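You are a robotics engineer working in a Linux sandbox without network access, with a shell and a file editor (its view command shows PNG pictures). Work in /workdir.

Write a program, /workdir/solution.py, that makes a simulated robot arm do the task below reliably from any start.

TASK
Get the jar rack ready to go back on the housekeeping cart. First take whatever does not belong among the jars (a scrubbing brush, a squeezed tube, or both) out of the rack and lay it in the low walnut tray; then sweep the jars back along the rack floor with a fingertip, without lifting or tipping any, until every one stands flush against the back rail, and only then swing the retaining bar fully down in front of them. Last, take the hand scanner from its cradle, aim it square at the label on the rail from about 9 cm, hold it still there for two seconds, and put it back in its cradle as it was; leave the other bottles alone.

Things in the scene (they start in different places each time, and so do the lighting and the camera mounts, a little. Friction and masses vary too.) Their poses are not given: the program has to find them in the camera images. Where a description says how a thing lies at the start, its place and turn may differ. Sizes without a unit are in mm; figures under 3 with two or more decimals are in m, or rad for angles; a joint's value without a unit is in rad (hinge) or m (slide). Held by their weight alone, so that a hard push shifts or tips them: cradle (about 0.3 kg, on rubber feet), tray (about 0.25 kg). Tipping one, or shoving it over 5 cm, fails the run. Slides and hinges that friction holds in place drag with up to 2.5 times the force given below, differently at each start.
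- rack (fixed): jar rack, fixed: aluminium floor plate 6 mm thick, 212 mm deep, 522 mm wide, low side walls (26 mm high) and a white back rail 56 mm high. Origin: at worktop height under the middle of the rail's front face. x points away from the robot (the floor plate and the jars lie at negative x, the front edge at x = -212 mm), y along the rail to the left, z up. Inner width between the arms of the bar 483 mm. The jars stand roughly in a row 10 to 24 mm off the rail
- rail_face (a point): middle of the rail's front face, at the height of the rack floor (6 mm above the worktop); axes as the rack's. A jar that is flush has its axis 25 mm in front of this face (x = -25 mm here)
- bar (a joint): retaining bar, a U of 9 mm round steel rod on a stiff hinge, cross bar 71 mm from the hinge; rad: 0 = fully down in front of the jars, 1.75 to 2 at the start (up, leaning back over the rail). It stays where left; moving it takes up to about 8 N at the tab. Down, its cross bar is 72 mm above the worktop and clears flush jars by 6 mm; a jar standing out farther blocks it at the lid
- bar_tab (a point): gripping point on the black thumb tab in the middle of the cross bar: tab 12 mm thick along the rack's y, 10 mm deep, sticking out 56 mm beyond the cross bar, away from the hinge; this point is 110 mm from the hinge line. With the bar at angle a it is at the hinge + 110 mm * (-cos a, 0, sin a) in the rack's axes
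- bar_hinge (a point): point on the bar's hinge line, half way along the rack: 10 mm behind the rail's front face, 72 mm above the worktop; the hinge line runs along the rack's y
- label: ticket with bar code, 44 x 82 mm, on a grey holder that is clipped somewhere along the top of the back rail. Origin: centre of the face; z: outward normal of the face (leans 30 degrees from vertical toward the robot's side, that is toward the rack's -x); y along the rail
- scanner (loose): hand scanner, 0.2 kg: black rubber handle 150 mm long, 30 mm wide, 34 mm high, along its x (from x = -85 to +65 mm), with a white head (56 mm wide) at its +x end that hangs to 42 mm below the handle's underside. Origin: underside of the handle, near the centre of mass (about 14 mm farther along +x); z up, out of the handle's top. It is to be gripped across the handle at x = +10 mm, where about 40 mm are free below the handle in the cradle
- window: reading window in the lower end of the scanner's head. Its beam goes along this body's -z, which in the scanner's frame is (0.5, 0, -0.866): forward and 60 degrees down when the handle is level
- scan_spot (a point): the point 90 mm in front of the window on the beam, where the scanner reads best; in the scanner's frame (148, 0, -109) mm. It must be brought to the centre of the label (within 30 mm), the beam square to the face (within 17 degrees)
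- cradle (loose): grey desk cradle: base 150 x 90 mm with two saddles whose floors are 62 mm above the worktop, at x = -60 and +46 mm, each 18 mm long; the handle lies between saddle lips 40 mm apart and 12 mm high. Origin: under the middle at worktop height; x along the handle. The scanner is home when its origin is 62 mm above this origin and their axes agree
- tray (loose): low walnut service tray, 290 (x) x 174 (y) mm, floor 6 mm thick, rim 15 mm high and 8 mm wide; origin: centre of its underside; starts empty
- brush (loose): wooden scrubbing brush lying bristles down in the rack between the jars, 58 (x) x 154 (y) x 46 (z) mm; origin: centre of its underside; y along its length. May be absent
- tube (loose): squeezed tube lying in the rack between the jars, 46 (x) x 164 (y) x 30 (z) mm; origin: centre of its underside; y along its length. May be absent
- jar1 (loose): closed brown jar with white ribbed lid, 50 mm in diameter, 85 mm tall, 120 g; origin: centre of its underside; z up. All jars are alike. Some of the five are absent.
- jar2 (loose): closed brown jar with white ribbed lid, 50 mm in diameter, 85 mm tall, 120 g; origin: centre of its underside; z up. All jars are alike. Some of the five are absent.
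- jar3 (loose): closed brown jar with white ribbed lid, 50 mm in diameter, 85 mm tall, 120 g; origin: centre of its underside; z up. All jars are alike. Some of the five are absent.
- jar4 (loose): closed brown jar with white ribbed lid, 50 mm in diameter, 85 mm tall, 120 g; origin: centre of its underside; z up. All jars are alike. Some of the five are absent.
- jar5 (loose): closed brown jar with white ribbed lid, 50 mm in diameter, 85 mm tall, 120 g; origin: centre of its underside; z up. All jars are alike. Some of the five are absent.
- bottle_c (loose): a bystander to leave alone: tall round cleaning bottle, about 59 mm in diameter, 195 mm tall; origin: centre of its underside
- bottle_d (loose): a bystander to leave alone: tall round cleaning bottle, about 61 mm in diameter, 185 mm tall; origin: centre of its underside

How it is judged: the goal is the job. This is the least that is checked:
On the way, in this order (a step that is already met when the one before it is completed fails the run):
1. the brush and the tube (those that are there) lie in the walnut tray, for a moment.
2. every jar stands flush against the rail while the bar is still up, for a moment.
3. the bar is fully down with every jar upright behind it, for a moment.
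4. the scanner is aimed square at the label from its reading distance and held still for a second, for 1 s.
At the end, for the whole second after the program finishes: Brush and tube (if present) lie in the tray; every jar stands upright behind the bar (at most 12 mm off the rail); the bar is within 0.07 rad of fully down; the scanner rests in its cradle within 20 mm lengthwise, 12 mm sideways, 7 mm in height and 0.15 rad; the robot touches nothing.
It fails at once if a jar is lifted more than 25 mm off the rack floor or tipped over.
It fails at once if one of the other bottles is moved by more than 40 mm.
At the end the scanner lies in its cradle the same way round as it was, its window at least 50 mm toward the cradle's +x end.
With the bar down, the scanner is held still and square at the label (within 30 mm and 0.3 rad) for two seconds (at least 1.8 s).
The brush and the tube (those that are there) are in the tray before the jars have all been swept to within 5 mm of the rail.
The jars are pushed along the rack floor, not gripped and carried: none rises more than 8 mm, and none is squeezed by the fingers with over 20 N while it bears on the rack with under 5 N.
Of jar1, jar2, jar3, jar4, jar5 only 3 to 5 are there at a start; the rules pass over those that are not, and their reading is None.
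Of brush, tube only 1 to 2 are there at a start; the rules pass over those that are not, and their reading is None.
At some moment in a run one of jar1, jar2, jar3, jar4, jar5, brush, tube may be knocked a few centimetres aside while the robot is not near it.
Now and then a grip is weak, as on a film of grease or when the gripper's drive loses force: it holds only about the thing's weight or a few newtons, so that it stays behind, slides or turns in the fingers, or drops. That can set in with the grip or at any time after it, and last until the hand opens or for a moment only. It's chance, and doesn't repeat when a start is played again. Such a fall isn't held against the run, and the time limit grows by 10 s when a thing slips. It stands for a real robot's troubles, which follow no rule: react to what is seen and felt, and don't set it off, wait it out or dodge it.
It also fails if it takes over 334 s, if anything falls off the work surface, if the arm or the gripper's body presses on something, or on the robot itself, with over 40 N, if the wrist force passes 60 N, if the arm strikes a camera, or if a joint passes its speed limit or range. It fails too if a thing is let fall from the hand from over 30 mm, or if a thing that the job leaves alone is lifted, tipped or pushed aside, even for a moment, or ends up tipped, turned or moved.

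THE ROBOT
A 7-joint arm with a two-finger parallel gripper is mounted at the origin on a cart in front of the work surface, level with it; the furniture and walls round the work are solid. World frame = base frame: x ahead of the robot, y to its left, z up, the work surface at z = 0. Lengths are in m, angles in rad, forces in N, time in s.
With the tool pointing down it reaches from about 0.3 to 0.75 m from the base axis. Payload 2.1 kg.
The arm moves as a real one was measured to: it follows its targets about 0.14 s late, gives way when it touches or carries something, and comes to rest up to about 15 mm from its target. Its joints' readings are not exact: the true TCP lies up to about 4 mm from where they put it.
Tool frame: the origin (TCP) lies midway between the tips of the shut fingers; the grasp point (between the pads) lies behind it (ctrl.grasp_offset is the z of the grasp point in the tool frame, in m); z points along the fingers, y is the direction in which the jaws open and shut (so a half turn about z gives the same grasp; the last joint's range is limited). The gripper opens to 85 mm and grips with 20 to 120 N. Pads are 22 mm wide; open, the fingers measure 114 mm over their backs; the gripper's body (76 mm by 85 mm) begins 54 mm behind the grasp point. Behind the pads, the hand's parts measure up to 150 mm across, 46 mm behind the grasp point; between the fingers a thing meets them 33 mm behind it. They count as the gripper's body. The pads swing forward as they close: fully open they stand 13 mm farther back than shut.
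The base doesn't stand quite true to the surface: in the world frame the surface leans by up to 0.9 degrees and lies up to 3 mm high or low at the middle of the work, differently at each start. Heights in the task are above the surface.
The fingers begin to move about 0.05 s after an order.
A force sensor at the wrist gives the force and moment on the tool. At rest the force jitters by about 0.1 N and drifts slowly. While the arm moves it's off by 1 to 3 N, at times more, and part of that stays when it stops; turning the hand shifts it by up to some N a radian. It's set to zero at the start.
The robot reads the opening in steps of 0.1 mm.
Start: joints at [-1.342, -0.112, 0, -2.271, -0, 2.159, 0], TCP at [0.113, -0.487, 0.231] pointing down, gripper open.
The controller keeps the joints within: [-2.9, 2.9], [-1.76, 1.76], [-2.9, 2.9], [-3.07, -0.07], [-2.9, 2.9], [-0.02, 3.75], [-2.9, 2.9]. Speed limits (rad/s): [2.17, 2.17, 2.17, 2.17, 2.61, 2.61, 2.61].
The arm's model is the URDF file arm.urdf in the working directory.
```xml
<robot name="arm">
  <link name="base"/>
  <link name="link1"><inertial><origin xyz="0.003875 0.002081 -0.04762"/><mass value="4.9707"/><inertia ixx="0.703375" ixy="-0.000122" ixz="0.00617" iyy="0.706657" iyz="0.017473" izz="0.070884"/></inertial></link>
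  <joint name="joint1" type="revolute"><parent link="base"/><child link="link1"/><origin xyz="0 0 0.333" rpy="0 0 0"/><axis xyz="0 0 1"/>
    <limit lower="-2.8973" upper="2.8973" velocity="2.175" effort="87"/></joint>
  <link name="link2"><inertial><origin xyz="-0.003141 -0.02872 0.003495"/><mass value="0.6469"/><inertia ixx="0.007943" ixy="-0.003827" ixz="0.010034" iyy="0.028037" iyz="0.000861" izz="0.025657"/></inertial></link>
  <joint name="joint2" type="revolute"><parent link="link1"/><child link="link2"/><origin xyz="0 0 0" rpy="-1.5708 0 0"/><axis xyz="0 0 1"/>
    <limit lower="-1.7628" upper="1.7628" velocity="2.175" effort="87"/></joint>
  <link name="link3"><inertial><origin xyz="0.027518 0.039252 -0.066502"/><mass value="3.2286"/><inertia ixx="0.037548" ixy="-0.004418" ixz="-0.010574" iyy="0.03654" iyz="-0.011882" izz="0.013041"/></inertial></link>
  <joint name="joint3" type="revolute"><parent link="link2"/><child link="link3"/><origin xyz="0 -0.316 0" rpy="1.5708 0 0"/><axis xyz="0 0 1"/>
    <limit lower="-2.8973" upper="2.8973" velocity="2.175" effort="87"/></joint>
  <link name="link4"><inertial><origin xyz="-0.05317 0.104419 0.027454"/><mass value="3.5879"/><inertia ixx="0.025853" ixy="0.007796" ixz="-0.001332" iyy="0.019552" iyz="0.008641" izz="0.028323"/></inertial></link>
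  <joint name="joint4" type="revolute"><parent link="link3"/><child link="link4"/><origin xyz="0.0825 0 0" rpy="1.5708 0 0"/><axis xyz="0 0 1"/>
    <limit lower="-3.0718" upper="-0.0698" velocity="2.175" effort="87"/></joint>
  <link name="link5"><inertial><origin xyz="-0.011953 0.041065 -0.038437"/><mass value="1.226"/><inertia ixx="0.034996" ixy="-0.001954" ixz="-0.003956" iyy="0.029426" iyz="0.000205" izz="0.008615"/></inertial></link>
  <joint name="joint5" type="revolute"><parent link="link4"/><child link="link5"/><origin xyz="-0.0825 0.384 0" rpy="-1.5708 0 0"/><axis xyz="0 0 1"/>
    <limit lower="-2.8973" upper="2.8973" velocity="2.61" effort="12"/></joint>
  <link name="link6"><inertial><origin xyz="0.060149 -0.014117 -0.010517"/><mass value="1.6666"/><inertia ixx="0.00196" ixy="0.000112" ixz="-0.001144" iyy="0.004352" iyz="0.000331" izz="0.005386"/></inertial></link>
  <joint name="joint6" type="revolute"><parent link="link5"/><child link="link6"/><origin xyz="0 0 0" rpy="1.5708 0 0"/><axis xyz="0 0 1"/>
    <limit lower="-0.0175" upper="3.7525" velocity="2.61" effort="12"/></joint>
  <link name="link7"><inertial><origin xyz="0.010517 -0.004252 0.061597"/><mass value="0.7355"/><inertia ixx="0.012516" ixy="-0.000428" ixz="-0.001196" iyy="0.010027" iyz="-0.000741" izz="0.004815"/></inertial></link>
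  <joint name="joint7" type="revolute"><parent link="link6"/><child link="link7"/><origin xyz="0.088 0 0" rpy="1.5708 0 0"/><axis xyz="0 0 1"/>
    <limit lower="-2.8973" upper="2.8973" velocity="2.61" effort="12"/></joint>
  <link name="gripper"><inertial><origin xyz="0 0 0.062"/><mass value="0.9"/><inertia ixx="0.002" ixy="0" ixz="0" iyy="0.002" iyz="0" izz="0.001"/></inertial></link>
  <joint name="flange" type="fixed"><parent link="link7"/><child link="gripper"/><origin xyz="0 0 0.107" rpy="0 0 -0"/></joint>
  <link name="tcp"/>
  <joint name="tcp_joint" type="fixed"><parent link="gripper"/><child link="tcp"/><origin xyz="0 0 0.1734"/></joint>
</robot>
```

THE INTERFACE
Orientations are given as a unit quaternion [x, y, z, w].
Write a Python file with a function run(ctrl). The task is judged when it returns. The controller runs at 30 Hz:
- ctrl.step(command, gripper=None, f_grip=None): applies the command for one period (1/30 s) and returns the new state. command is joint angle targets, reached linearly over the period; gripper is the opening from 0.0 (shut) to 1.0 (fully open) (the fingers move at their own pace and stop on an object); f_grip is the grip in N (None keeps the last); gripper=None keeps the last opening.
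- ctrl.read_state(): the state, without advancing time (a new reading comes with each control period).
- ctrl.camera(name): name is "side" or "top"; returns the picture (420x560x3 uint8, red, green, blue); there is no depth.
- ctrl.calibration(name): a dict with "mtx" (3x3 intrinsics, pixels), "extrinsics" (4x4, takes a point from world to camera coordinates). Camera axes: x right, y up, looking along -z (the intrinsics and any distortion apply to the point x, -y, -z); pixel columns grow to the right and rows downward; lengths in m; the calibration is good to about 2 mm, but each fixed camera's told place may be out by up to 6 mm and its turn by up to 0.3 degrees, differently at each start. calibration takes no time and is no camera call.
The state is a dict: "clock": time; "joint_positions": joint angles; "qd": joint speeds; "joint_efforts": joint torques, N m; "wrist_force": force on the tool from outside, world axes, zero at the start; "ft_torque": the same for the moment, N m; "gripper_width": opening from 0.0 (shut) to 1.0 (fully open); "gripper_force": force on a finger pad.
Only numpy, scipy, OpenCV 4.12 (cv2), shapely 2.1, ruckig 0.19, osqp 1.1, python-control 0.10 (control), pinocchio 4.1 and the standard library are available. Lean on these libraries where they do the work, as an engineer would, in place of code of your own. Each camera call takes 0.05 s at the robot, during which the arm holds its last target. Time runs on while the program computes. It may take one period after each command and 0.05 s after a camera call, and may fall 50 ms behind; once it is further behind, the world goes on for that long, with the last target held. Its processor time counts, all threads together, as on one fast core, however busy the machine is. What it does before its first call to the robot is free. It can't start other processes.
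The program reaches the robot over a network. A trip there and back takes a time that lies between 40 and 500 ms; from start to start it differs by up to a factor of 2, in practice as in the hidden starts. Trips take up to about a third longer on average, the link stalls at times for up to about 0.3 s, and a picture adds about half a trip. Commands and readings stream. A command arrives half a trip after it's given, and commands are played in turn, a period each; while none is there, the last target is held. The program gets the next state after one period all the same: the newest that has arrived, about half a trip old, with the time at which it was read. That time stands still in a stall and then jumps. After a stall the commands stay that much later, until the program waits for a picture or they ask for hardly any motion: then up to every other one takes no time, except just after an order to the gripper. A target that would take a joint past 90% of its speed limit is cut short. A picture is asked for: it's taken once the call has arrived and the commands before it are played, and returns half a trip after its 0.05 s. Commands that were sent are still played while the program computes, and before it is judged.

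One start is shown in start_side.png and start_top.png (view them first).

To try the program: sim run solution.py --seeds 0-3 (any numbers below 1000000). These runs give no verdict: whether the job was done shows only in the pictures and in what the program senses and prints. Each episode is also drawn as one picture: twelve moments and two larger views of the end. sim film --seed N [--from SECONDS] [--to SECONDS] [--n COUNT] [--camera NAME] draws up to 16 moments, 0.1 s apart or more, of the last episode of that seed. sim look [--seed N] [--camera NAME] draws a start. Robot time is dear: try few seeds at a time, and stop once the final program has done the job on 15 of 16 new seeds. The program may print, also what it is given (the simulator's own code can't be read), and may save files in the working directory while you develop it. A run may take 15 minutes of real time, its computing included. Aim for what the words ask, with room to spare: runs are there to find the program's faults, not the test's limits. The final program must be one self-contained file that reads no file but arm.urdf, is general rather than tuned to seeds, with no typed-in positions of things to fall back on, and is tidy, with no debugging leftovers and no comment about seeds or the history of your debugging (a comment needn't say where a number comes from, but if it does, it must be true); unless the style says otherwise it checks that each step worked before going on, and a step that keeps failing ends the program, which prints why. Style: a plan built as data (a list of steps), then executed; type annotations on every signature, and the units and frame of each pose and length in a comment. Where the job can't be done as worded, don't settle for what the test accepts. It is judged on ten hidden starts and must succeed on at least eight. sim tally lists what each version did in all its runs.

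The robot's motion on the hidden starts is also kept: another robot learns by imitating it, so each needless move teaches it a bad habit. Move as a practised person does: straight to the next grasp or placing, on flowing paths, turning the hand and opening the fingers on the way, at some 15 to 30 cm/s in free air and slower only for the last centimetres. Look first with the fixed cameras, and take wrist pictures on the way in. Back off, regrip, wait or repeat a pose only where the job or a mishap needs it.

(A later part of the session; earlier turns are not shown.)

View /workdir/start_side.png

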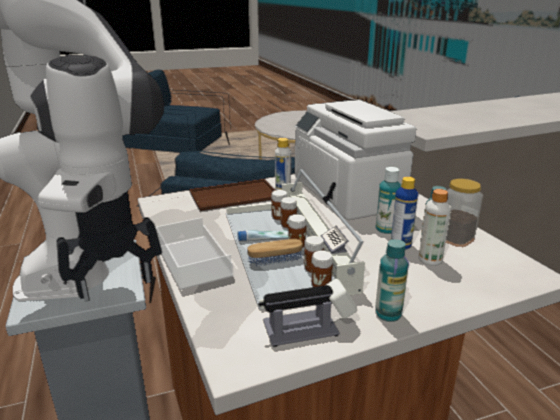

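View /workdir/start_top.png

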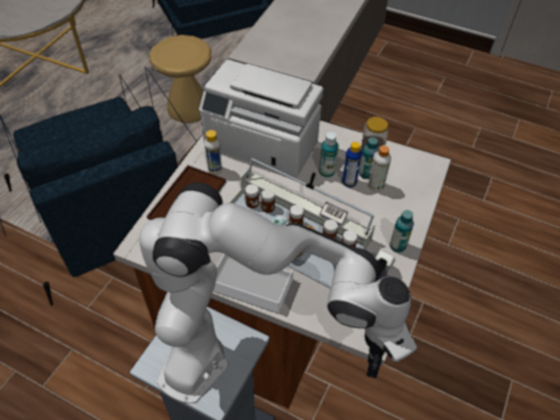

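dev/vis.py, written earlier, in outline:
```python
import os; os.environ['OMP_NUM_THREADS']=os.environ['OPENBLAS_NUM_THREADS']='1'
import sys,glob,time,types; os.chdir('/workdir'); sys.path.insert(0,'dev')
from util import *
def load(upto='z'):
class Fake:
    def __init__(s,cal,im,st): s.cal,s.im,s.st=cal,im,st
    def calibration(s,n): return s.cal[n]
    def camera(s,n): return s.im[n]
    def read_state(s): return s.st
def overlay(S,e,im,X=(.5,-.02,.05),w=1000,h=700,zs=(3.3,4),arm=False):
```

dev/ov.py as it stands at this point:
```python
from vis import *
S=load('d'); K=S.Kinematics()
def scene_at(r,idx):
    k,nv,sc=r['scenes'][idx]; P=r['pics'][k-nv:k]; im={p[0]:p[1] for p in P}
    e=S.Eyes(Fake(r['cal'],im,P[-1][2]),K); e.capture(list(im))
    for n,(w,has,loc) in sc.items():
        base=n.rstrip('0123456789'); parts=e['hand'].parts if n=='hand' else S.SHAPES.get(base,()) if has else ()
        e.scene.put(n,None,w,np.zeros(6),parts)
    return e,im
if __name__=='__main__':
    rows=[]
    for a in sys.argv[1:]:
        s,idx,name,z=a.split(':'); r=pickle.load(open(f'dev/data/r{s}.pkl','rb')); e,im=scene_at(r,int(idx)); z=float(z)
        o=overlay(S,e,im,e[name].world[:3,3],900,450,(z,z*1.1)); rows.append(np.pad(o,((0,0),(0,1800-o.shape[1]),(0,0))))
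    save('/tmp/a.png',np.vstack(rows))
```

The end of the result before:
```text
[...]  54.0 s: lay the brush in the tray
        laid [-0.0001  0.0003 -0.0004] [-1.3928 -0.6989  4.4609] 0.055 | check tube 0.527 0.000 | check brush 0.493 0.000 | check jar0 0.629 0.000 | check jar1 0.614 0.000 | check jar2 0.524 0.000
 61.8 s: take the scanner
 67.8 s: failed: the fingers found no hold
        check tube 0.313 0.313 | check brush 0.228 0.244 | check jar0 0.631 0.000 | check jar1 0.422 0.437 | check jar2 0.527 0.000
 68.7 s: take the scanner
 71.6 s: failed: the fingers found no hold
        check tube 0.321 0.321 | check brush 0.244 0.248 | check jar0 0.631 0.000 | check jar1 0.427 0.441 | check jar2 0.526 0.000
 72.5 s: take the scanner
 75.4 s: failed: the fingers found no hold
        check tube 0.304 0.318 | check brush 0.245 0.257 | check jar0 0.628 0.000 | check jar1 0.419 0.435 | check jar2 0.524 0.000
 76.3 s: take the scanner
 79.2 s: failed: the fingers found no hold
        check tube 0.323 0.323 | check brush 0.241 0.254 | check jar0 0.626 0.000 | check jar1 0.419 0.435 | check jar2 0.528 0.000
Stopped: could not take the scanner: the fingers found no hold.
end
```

```bash
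cd /workdir; sim film --seed 8 --from 40 --to 66 --n 12 --camera side; cd dev; cp data/r8.pkl data/r1008.pkl; python - <<'E'
from vis import *
import pinocchio as pin
r=pickle.load(open(f'dev/data/r8.pkl','rb'))
for i,(k,nv,sc) in enumerate(r['scenes']):
    if i>7: print(i,k,*[f"{n}{(sc[n][0][:3,3]*1e3).round(0)} {pin.rpy.matrixToRpy(sc[n][0][:3,:3]).round(2)}" for n in ('scanner','brush') if n in sc and sc[n][1]])
E
python ov.py 8:-1:tray:4 6:-1:tray:7
```

View /workdir/pics/part_3_8.png

View /tmp/a.png

```text
picture: /workdir/pics/part_3_8.png
8 14 scanner[ 479. -403.   59.] [-0.    0.01 -0.06] brush[486. 400.   0.] [-0.    0.01  0.06]
9 16 brush[486. 400.   0.] [-0.    0.01  0.06]
10 16 scanner[ 382. -169.   52.] [-0.04 -0.67 -1.67] brush[486. 400.   0.] [-0.    0.01  0.06]
11 18 scanner[ 382. -170.   52.] [-0.04 -0.67 -1.67] brush[483. 408.   0.] [-0.    0.01  0.2 ]
12 20 scanner[ 382. -170.   52.] [-0.05 -0.67 -1.67] brush[526. 390.  -0.] [-0.01  0.   -0.12]
13 22 scanner[ 382. -170.   52.] [-0.05 -0.67 -1.67] brush[525. 390.   0.] [-0.01  0.01 -0.12]
14 24 scanner[ 381. -170.   52.] [-0.05 -0.67 -1.67] brush[525. 389.   0.] [-0.01  0.01 -0.12]
15 26 scanner[ 381. -170.   52.] [-0.05 -0.67 -1.67] brush[525. 389.   0.] [-0.01  0.01 -0.12]
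16 28 scanner[ 381. -170.   52.] [-0.05 -0.67 -1.67] brush[525. 389.   0.] [-0.01  0.01 -0.12]
```

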